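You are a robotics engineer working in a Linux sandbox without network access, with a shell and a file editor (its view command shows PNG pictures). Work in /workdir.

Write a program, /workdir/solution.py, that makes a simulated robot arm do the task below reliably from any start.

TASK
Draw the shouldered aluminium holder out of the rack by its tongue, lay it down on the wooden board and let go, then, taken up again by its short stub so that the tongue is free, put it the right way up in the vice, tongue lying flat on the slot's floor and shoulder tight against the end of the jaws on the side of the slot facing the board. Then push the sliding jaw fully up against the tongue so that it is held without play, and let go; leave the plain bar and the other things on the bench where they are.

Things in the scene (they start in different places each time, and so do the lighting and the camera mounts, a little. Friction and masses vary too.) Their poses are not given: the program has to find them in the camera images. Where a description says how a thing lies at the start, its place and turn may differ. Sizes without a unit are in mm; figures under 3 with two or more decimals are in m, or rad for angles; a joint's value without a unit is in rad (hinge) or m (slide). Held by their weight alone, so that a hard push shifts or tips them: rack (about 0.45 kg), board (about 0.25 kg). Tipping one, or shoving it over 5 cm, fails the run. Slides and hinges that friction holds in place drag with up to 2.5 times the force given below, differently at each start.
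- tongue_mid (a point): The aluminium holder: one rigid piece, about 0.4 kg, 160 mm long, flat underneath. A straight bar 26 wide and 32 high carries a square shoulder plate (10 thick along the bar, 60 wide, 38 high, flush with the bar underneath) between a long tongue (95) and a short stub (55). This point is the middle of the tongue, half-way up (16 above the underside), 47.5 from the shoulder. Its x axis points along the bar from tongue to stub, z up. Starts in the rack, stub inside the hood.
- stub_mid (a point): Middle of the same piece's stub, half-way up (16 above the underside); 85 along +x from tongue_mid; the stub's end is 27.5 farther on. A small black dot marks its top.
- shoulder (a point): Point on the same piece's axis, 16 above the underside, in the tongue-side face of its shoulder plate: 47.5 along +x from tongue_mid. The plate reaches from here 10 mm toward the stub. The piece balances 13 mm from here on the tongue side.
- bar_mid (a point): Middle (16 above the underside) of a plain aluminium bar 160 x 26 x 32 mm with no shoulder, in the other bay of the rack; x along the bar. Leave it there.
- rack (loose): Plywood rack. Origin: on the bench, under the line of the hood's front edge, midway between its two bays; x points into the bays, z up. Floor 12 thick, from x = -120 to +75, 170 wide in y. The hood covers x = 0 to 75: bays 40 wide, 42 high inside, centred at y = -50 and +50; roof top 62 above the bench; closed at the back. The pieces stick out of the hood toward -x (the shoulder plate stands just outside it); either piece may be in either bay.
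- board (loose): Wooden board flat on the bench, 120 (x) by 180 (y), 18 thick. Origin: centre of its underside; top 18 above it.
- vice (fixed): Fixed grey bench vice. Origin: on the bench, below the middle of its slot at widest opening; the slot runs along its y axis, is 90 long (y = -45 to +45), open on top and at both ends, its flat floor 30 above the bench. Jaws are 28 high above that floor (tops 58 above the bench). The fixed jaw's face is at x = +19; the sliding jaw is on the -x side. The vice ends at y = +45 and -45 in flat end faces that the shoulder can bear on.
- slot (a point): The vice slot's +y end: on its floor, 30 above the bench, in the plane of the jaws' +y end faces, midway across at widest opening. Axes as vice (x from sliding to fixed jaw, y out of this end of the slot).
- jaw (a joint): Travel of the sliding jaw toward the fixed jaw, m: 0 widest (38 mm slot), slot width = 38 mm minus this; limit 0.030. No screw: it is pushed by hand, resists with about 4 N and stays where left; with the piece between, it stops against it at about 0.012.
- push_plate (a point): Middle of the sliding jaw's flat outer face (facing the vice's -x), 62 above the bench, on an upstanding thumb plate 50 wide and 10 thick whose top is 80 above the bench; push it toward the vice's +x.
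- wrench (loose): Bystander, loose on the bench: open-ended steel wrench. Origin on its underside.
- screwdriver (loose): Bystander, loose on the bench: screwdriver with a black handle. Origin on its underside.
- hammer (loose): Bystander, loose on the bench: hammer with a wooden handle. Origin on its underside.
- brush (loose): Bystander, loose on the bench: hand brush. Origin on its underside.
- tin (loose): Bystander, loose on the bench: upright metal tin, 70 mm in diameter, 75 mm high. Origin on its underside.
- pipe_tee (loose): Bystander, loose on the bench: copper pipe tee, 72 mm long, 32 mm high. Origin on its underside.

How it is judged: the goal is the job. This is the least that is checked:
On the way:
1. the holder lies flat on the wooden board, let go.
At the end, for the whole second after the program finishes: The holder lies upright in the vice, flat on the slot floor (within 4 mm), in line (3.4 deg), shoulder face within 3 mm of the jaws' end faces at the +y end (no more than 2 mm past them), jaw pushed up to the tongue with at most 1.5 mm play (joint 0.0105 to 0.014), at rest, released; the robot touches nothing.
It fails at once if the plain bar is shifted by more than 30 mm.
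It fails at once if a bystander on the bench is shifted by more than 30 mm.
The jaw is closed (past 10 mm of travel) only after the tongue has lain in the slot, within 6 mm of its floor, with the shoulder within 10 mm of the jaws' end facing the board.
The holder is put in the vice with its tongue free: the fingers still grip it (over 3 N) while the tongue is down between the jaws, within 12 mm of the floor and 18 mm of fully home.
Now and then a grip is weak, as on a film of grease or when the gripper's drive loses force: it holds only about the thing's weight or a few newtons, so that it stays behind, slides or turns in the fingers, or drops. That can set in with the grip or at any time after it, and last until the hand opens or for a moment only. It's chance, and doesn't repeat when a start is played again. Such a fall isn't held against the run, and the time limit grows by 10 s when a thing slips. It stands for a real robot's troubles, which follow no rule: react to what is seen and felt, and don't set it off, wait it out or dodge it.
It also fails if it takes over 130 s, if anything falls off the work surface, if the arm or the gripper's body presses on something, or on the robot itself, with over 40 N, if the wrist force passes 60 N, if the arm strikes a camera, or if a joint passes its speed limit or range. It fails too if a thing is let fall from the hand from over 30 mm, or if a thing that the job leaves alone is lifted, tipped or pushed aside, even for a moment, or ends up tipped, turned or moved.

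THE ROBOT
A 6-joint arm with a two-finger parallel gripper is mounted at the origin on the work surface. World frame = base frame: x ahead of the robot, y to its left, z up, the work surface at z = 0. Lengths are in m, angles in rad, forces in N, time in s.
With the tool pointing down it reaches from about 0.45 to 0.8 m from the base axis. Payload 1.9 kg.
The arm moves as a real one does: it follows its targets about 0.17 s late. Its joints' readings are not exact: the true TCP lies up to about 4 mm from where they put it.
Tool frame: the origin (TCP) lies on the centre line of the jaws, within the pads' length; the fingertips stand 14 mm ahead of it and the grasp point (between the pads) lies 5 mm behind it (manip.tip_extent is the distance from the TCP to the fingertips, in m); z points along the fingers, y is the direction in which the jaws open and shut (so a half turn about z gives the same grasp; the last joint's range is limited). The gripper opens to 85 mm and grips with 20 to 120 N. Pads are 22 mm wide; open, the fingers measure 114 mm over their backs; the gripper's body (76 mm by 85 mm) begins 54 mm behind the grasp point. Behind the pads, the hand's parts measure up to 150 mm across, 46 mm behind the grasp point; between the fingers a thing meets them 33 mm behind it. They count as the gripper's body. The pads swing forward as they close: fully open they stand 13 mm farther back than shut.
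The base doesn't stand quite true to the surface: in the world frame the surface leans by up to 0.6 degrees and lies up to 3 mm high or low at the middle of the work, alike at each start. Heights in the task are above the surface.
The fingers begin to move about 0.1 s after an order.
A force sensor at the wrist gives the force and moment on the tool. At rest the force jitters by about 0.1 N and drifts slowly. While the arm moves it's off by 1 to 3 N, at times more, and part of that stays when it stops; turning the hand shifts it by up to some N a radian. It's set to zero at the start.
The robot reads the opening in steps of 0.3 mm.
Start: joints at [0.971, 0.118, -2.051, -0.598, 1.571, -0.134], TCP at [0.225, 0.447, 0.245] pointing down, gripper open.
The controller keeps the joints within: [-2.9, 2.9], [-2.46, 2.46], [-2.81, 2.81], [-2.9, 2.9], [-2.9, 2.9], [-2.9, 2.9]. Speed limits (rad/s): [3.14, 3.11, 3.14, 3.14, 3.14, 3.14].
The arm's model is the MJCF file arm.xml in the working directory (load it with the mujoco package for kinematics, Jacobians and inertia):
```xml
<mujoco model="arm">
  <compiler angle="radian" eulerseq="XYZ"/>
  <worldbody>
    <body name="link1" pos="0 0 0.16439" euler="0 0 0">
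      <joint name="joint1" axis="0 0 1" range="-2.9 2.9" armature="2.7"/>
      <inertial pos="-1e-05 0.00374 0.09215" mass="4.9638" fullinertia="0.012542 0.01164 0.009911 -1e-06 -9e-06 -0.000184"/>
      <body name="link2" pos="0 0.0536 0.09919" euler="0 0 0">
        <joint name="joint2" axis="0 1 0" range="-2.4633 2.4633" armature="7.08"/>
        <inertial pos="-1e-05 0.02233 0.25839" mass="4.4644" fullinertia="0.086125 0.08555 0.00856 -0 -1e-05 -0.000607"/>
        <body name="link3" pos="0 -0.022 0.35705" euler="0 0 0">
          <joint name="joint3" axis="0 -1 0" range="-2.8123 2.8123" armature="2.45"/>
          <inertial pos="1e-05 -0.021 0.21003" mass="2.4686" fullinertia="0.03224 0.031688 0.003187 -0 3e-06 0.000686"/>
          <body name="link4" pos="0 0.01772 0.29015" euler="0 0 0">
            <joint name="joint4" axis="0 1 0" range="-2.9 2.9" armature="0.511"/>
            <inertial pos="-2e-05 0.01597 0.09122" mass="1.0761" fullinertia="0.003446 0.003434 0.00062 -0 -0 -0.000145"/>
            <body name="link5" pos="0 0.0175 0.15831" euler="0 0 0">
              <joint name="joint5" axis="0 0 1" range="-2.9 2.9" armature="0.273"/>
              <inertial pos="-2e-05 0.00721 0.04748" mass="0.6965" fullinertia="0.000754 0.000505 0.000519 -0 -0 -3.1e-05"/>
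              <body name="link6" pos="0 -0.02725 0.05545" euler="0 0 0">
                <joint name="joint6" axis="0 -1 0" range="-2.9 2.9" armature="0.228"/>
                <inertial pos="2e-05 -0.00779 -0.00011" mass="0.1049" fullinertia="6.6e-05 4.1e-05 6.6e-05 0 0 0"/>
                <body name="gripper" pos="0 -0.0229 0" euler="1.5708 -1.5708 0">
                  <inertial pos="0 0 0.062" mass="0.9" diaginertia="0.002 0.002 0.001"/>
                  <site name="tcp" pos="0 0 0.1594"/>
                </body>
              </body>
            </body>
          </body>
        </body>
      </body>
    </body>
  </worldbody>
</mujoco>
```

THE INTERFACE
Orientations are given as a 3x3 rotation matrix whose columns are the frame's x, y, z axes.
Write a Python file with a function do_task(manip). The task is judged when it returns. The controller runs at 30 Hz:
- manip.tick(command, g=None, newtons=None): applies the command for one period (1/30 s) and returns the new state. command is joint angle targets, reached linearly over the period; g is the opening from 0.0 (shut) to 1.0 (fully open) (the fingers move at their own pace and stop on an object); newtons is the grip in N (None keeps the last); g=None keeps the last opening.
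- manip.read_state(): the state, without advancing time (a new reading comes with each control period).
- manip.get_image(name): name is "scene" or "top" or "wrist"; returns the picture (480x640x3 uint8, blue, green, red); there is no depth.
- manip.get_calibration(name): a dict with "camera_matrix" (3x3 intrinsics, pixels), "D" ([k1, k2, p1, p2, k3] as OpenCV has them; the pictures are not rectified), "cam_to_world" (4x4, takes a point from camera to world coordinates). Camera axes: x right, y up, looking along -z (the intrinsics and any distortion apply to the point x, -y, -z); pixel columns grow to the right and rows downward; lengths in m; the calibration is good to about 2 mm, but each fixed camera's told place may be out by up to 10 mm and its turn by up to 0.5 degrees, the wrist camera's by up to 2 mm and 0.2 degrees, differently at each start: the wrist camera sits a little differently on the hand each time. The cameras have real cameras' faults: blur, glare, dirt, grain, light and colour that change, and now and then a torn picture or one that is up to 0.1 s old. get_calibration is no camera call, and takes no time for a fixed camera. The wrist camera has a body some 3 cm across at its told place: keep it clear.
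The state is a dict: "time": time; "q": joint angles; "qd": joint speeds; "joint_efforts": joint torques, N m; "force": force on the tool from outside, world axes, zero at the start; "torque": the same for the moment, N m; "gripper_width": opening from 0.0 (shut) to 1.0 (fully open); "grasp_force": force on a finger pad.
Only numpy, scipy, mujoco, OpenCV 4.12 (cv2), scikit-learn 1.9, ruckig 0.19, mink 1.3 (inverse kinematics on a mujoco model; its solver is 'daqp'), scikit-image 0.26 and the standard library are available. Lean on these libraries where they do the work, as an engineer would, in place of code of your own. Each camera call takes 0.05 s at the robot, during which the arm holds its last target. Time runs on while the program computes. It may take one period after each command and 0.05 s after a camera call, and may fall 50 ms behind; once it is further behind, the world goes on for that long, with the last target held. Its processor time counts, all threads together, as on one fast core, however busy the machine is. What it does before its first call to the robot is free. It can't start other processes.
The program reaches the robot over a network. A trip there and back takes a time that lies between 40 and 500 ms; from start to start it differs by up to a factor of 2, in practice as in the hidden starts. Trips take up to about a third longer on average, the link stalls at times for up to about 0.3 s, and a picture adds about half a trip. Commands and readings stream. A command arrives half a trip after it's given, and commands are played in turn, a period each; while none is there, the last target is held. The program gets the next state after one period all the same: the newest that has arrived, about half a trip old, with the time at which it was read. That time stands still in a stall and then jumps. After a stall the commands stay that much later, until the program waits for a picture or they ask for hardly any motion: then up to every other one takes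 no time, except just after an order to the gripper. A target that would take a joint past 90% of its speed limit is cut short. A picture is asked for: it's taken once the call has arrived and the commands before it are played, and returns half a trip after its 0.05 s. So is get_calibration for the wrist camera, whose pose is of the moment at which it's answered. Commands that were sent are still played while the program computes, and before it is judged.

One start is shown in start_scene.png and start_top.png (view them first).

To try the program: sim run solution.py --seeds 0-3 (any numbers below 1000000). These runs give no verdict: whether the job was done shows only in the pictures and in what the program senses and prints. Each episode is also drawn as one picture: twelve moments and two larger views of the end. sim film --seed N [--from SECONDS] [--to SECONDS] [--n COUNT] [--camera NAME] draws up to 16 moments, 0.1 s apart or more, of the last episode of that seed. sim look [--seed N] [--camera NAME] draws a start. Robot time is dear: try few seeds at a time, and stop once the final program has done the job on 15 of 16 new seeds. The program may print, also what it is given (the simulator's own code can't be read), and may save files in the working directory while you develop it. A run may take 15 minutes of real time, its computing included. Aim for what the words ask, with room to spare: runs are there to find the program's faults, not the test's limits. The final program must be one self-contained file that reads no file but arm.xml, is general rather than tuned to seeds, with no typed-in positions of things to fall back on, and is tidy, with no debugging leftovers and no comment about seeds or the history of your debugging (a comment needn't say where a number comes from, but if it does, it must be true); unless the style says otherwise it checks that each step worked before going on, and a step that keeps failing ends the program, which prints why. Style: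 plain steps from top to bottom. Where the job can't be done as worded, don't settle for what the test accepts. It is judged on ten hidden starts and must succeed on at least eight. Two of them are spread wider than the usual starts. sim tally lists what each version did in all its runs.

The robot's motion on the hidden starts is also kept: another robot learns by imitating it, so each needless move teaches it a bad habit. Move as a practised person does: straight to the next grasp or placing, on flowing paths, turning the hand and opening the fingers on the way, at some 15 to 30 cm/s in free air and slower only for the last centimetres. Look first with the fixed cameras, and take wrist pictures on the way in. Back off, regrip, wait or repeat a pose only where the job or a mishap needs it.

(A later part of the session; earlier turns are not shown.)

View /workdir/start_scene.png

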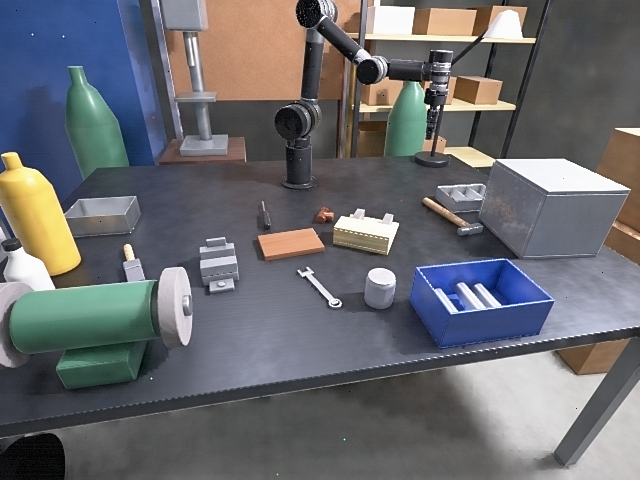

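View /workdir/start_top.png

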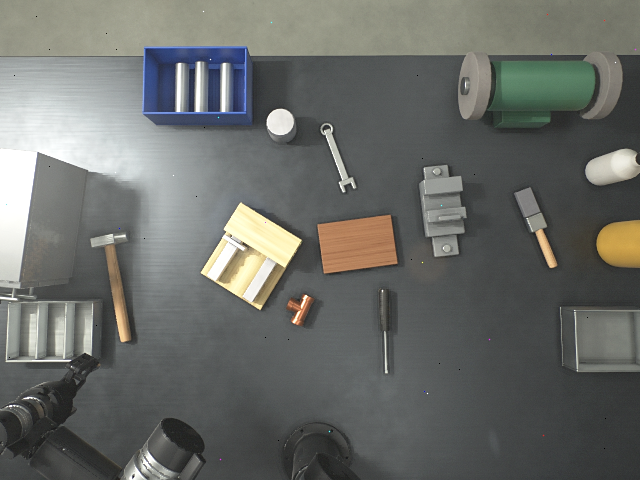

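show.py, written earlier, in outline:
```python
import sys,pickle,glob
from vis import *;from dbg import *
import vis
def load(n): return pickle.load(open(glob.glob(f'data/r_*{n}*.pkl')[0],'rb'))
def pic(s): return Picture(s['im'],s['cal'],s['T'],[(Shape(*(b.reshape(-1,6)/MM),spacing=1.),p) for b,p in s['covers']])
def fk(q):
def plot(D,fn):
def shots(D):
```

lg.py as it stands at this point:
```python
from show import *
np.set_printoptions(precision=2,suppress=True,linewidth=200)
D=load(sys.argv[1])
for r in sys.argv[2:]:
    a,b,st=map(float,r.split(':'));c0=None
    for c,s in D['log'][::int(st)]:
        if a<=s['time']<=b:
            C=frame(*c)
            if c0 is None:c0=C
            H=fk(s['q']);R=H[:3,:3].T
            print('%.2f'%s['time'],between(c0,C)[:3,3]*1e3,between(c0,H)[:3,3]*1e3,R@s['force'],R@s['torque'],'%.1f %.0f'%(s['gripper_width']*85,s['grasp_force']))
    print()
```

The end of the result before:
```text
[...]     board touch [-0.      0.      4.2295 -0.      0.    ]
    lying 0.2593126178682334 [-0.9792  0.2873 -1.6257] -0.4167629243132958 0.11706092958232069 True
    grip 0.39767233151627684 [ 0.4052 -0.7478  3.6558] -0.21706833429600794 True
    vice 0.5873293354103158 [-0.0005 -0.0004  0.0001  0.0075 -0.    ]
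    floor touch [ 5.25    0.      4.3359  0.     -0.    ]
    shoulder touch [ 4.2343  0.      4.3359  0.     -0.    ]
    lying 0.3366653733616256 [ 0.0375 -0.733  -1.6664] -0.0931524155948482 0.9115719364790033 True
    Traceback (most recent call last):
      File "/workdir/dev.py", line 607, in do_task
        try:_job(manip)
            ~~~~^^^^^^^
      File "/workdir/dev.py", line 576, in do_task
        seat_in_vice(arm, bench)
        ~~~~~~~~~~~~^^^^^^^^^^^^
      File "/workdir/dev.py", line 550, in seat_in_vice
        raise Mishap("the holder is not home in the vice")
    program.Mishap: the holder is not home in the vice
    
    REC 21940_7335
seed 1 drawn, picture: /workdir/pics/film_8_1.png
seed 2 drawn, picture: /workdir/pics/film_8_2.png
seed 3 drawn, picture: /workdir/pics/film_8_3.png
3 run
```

```bash
cd /workdir; cat > multi.py <<'E'
from show import *
out=[]
for n in sys.argv[2:]:
    o=shots(load(n));out+=[o[int(k)] for k in sys.argv[1].split(',') if int(k)<len(o)]
cv2.imwrite('m.png',grid(out))
E
python multi.py 1,2,3,4,5 21934 21930 21940; python lg.py 21940 18.5:23:2; python lg.py 21934 5:8:3;python lg.py 21930 6:9:3
```

View /workdir/m.png

```text
18.51 [0. 0. 0.] [ 1.14 -0.14  9.89] [ 0.37 -0.54 -4.04] [-0.   -0.18  0.01] 24.3 81
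18.57 [-0.06  0.   -0.2 ] [ 1.13 -0.22  6.89] [ 0.37  0.04 -4.67] [ 0.01 -0.18  0.01] 24.3 81
18.64 [-0.12  0.   -0.4 ] [ 1.1  -0.39  4.73] [ 0.16  0.47 -4.37] [-0.   -0.18 -0.  ] 24.3 81
18.70 [-0.18  0.   -0.6 ] [ 1.09 -0.41  3.26] [ 0.64  0.91 -5.09] [ 0.   -0.19  0.01] 24.3 81
18.77 [-0.24  0.   -0.8 ] [ 1.12 -0.4   2.09] [ 0.24  0.68 -4.45] [ 0.   -0.18  0.  ] 24.3 81
18.83 [-0.3  0.  -1. ] [ 1.07 -0.38  1.41] [ 0.01  0.12 -4.47] [ 0.   -0.19 -0.01] 24.3 81
18.91 [-0.36  0.   -1.2 ] [ 1.1  -0.42  1.05] [ 0.33  0.11 -4.36] [ 0.01 -0.18  0.01] 24.3 81
18.97 [-0.42  0.   -1.4 ] [ 1.02 -0.41  0.8 ] [ 0.52  0.37 -4.18] [ 0.01 -0.19  0.  ] 24.3 81
19.03 [-0.48  0.   -1.6 ] [ 0.72 -0.36  0.54] [ 0.21  0.42 -3.52] [ 0.01 -0.14  0.  ] 24.3 81
19.10 [-0.54  0.   -1.8 ] [ 0.4  -0.36  0.39] [ 0.34  0.3  -3.15] [ 0.01 -0.07  0.  ] 24.3 81
19.15 [-0.6  0.  -2. ] [ 0.18 -0.38  0.34] [ 0.93  0.4  -1.23] [ 0.08 -0.16 -0.01] 24.3 81
19.22 [-0.7   0.    0.34] [ 0.04 -0.45  0.28] [1.09 0.72 0.41] [ 0.11 -0.19 -0.03] 24.3 82
19.31 [-0.9  -0.    0.34] [-0.12 -0.51  0.23] [1.57 0.83 3.08] [ 0.2  -0.22 -0.03] 24.3 82
19.35 [-1.1   0.    0.34] [-0.18 -0.56  0.18] [1.71 1.36 4.77] [ 0.25 -0.22 -0.04] 24.3 82
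19.42 [-1.3   0.    0.34] [-0.26 -0.62  0.13] [1.99 1.48 7.15] [ 0.33 -0.22 -0.05] 24.3 83
19.51 [-1.5   0.    0.34] [-0.37 -0.74  0.1 ] [2.17 1.68 8.42] [ 0.42 -0.21 -0.07] 24.3 83
19.57 [-1.7  -0.    0.34] [-0.41 -0.79  0.05] [2.69 2.13 9.47] [ 0.46 -0.2  -0.07] 24.3 83
19.62 [-1.9   0.    0.34] [-0.49 -0.88  0.04] [ 2.66  2.23 10.42] [ 0.5  -0.2  -0.08] 24.3 83
19.69 [-2.1   0.    0.34] [-0.55 -0.86  0.04] [ 2.89  2.1  10.59] [ 0.49 -0.25 -0.08] 24.3 83
19.73 [-2.3   0.    0.34] [-0.53 -0.91  0.06] [ 3.22  2.17 10.64] [ 0.48 -0.29 -0.08] 24.3 83
19.79 [-2.5   0.    0.34] [-0.54 -0.88  0.04] [ 2.94  1.15 10.63] [ 0.33 -0.3  -0.04] 24.3 83
19.88 [-2.7   0.    0.34] [-0.64 -0.87  0.05] [ 3.21  0.18 10.09] [ 0.09 -0.31 -0.01] 24.3 83
19.95 [-2.9   0.    0.34] [-0.77 -0.84  0.05] [ 3.02  0.06 10.12] [ 0.02 -0.29  0.  ] 24.3 83
20.04 [-3.1   0.    0.34] [-1.02 -0.81  0.07] [ 3.02 -0.11 10.15] [ 0.   -0.29  0.02] 24.3 83
20.10 [-3.3   0.    0.34] [-1.21 -0.74  0.05] [ 2.99 -0.32 10.03] [-0.01 -0.29  0.01] 24.3 83
20.14 [-3.5   0.    0.34] [-1.37 -0.72  0.03] [ 3.04 -0.1  10.04] [-0.02 -0.3   0.01] 24.3 83
20.24 [-3.7   0.    0.34] [-1.5  -0.7   0.05] [ 4.77 -0.16 10.85] [-0.01 -0.59 -0.03] 24.3 83
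20.31 [-3.9   0.    0.34] [-1.54 -0.66  0.04] [ 5.09  0.19 11.37] [ 0.06 -0.68 -0.06] 24.3 83
20.38 [-4.1   0.    0.34] [-1.53 -0.7   0.06] [ 5.9   0.47 11.61] [ 0.11 -0.8  -0.08] 24.3 83
20.44 [-4.3   0.    0.34] [-1.53 -0.71  0.09] [ 6.45  0.46 11.82] [ 0.12 -0.93 -0.09] 24.3 83
20.48 [-4.5   0.    0.34] [-1.53 -0.71  0.06] [ 6.69  0.38 11.92] [ 0.09 -0.99 -0.12] 24.3 83
20.54 [-4.7   0.    0.34] [-1.58 -0.67  0.03] [ 7.98 -0.01 12.3 ] [ 0.09 -1.17 -0.13] 24.3 83
20.63 [-4.9   0.    0.34] [-1.57 -0.71  0.08] [ 8.94  0.4  12.6 ] [ 0.14 -1.39 -0.16] 24.3 83
20.69 [-5.1   0.    0.34] [-1.6  -0.67  0.05] [ 9.48  0.32 12.82] [ 0.14 -1.51 -0.18] 24.3 83
20.76 [-5.3   0.    0.34] [-1.62 -0.69  0.08] [10.26  0.59 13.2 ] [ 0.17 -1.64 -0.2 ] 24.3 83
20.84 [-1.62  0.    0.34] [-1.62 -0.7   0.08] [10.58  0.77 13.53] [ 0.24 -1.69 -0.22] 24.3 83
20.91 [-1.62  0.    0.34] [-1.64 -0.7   0.09] [11.37  0.93 13.97] [ 0.27 -1.82 -0.25] 24.3 83
20.98 [-1.62  0.    0.34] [-1.65 -0.73  0.12] [12.24  1.98 14.06] [ 0.48 -1.95 -0.31] 24.3 83
21.04 [-1.62  0.    0.34] [-1.67 -0.73  0.07] [12.94  2.39 14.5 ] [ 0.53 -2.06 -0.33] 24.3 83
21.08 [-1.62  0.    0.34] [-1.66 -0.73  0.07] [13.34  2.97 15.09] [ 0.63 -2.16 -0.35] 24.3 84
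21.18 [-1.62  0.    0.34] [-1.7  -0.75  0.08] [14.18  3.53 15.64] [ 0.79 -2.32 -0.39] 24.3 84

5.09 [0. 0. 0.] [ 1.21 -0.62  0.82] [-6.18 -6.28  3.34] [-0.94  0.02 -0.09] 26.8 2
5.18 [-0.   -0.03  0.05] [ 1.18 -0.13  1.07] [-4.06 -2.55  4.63] [-0.48 -0.24 -0.02] 24.6 62
5.30 [-0.   -0.22  0.42] [ 1.08 -0.01  1.1 ] [-3.93 -2.55  4.62] [-0.43 -0.27 -0.04] 24.6 62
5.38 [-0.01 -0.74  1.42] [0.97 0.07 1.05] [-4.03 -3.97  8.33] [-0.77 -0.26 -0.03] 24.6 63
5.49 [-0.08 -1.54  2.96] [0.98 0.16 1.11] [-4.32 -3.96  7.53] [-0.78 -0.17 -0.05] 24.6 63
5.57 [-1.54 -2.33  4.51] [0.96 0.13 1.05] [-4.4  -3.78  7.8 ] [-0.76 -0.17 -0.04] 24.6 63
5.68 [-6.56 -2.83  5.54] [0.94 0.19 1.1 ] [-4.39 -3.96  7.59] [-0.77 -0.17 -0.04] 24.6 63
5.78 [-15.86  -2.97   5.94] [0.96 0.14 1.03] [-4.29 -3.87  7.52] [-0.77 -0.17 -0.05] 24.6 63
5.88 [-27.46  -2.92   6.  ] [0.97 0.15 1.09] [-4.   -2.65  4.41] [-0.48 -0.25 -0.03] 24.6 63
5.99 [-39.46  -2.83   6.  ] [ 0.18 -0.49  1.39] [-6.33 -1.26 -4.19] [ 0.01  0.03 -0.03] 24.6 61
6.08 [-51.38  -2.75   6.19] [-1.78 -1.87  2.63] [-4.9  -1.35 -3.73] [-0.02  0.04 -0.03] 24.6 61
6.19 [-61.83  -2.67   9.8 ] [-6.33 -3.09  3.66] [-5.47 -0.14 -3.93] [-0.02  0.01 -0.05] 24.6 60
6.29 [-68.62  -2.62  21.96] [-13.27  -3.16   4.94] [-4.17 -1.15 -2.29] [-0.01 -0.12 -0.05] 25.5 26
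6.39 [-70.56  -3.55  42.92] [-23.38  -2.96   5.73] [-5.38 -0.3  -2.26] [-0.03 -0.1  -0.03] 25.5 25
6.47 [-67.26  -9.31  63.34] [-33.17  -2.87   5.79] [-4.66 -1.28 -2.82] [-0.04 -0.08 -0.04] 25.5 25
6.58 [-58.27 -23.6   74.45] [-45.12  -2.77   5.92] [-6.45 -0.66 -1.55] [-0.01 -0.06 -0.04] 25.5 25
6.67 [-44.99 -44.69  77.53] [-55.5   -2.91   7.43] [-6.02 -1.79 -2.07] [ 0.01 -0.04 -0.05] 25.5 24
6.80 [-30.14 -68.28  77.66] [-66.03  -2.56  19.4 ] [-7.51 -0.23 -6.95] [ 0.01  0.14 -0.04] 24.3 66
6.89 [-15.22 -91.98  77.66] [-69.16  -3.22  35.25] [-5.99 -1.54 -5.41] [ 0.03  0.15 -0.04] 24.3 66
6.93 [  -0.31 -115.67   77.66] [-69.62  -3.7   43.82] [-8.72 -0.65 -4.15] [ 0.03  0.13 -0.05] 24.3 66
7.08 [  14.61 -139.37   77.66] [-64.39 -12.79  69.02] [-6.14  1.21 -0.87] [ 0.14  0.14 -0.04] 24.3 66
7.19 [  29.53 -163.06   77.66] [-51.81 -32.7   77.62] [-6.13  1.76 -3.79] [ 0.08  0.06 -0.03] 24.3 66
7.28 [  44.44 -186.76   77.66] [-40.25 -53.68  77.77] [-5.12 -2.77 -5.38] [ 0.02  0.1  -0.02] 24.3 66
7.38 [  59.36 -210.45   77.66] [-25.86 -77.13  77.56] [-5.98  0.07 -3.67] [ 0.01  0.06 -0.02] 24.3 66
7.48 [  74.28 -234.15   77.66] [ -10.79 -100.55   77.71] [-3.45 -0.42 -3.22] [ 0.01  0.05 -0.01] 24.3 66
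7.59 [  89.19 -257.84   77.66] [   5.53 -126.05   77.74] [-4.22  0.84 -4.74] [0.01 0.05 0.01] 24.3 66
7.68 [ 104.11 -281.54   77.66] [  19.36 -147.61   77.77] [-4.37 -1.68 -3.33] [0.01 0.03 0.  ] 24.3 66
7.78 [ 118.97 -305.14   77.66] [  34.41 -171.14   77.76] [-3.78 -0.55 -2.29] [ 0.01  0.04 -0.  ] 24.3 66
7.89 [ 132.35 -326.4    77.66] [  50.5  -196.75   77.75] [-0.59  1.19 -4.79] [-0.    0.02 -0.  ] 24.3 66
8.00 [ 141.56 -341.02   77.66] [  65.83 -222.56   78.3 ] [-0.86  2.33 -3.4 ] [0.05 0.08 0.  ] 24.3 66

6.05 [0. 0. 0.] [ 1.86  1.5  -3.26] [-4.08 -3.25  7.43] [-0.46  0.41 -0.02] 24.9 63
6.15 [-4.8  -0.31  1.16] [ 1.83  1.53 -3.24] [-3.89 -3.13  7.37] [-0.47  0.41 -0.04] 24.9 63
6.28 [-13.91  -0.45   1.63] [ 1.79  1.55 -3.26] [-3.93 -3.18  7.33] [-0.47  0.41 -0.03] 24.9 63
6.40 [-25.44  -0.49   1.7 ] [ 1.83  1.51 -3.26] [-4.01 -3.37  7.41] [-0.46  0.42 -0.03] 24.9 63
6.49 [-37.44  -0.52   1.7 ] [ 1.82  1.52 -3.25] [-3.39 -2.88  6.44] [-0.38  0.33 -0.02] 24.9 63
6.58 [-49.44  -0.54   1.7 ] [ 1.5   1.19 -3.17] [-1.09 -1.31 -3.75] [ 0.04 -0.01 -0.02] 24.9 62
6.68 [-60.67  -0.57   3.51] [-1.14 -0.24 -2.6 ] [-1.4  -1.19 -4.34] [ 0.02 -0.   -0.02] 24.9 62
6.78 [-69.02  -0.59  12.01] [-6.2  -1.03 -1.56] [-0.9  -0.65 -4.16] [-0.    0.01 -0.02] 24.9 62
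6.88 [-72.9   -0.76  30.77] [-14.46  -0.77   0.27] [-0.75 -1.68 -1.61] [ 0.01  0.02 -0.03] 24.9 62
6.99 [-73.65  -4.19  53.28] [-27.3   -0.66   0.83] [-1.15 -2.22 -3.46] [ 0.02  0.05 -0.03] 24.9 62
7.08 [-73.22 -16.    69.45] [-38.11  -0.62   0.87] [-1.73 -0.93 -3.01] [ 0.02  0.05 -0.03] 24.9 62
7.19 [-72.4  -37.77  75.67] [-50.96  -0.77   1.16] [-1.09 -1.25 -3.88] [ 0.02  0.06 -0.02] 24.9 62
7.28 [-71.37 -64.86  76.56] [-60.99  -1.06   3.61] [-2.13 -2.04 -3.27] [ 0.    0.1  -0.03] 24.9 62
7.34 [-70.32 -92.84  76.56] [-65.9   -1.     8.33] [-3.98 -1.76 -5.67] [-0.02  0.15 -0.04] 24.9 62
7.47 [ -69.26 -120.82   76.56] [-71.6   -0.78  30.74] [-1.4  -1.98 -3.74] [ 0.05  0.11 -0.03] 24.9 62
7.57 [ -68.21 -148.8    76.56] [-73.64  -2.9   50.16] [-0.91 -0.32 -2.04] [ 0.11  0.08 -0.03] 24.9 62
7.68 [ -67.15 -176.78   76.56] [-74.85 -14.48  69.29] [-0.79 -0.83 -0.8 ] [ 0.18  0.01 -0.02] 24.9 62
7.79 [ -66.1  -204.76   76.56] [-75.17 -38.1   75.03] [-3.08  0.12 -2.95] [ 0.07  0.07 -0.02] 24.9 62
7.88 [ -65.04 -232.74   76.56] [-74.21 -62.07  76.41] [-2.7  -2.75 -2.34] [ 0.04  0.06 -0.02] 24.9 62
8.00 [ -63.99 -260.72   76.56] [-72.79 -94.29  76.66] [-1.89 -0.36 -1.6 ] [ 0.    0.07 -0.02] 24.9 62
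8.09 [ -62.93 -288.7    76.56] [ -71.59 -119.88   76.73] [-1.8   0.04 -0.55] [ 0.01  0.05 -0.02] 24.9 62
8.19 [ -61.88 -316.68   76.56] [ -70.26 -147.85   76.82] [-0.6  -1.95 -2.31] [ 0.    0.06 -0.02] 24.9 62
8.29 [ -60.82 -344.66   76.56] [ -69.02 -175.85   76.78] [-2.75  0.67 -3.74] [ 0.01  0.06 -0.02] 24.9 62
8.40 [ -59.77 -372.64   76.56] [ -67.67 -206.14   76.81] [ 0.11 -0.8  -3.69] [ 0.01  0.07 -0.01] 24.9 62
8.49 [ -58.71 -400.62   76.56] [ -66.5  -231.76   76.84] [-0.7  -2.95 -4.27] [ 0.    0.05 -0.02] 24.9 62
8.56 [ -57.65 -428.6    76.56] [ -65.68 -250.42   76.85] [-0.1  -0.86 -4.83] [-0.    0.07 -0.  ] 24.9 62
8.68 [ -56.6  -456.58   76.56] [ -64.11 -285.37   76.82] [ 0.17 -0.03 -3.62] [ 0.01  0.06 -0.01] 24.9 62
8.77 [ -55.61 -482.82   76.56] [ -63.04 -308.69   76.87] [-0.32 -0.25 -4.61] [0.01 0.07 0.  ] 24.9 62
8.89 [ -54.87 -502.45   76.56] [ -61.43 -343.6    76.91] [-0.82  0.42 -2.86] [-0.    0.07 -0.01] 24.9 62
8.99 [ -54.52 -511.7    76.56] [ -60.21 -371.55   76.89] [-2.02  1.53 -2.82] [ 0.    0.07 -0.  ] 24.9 62
```

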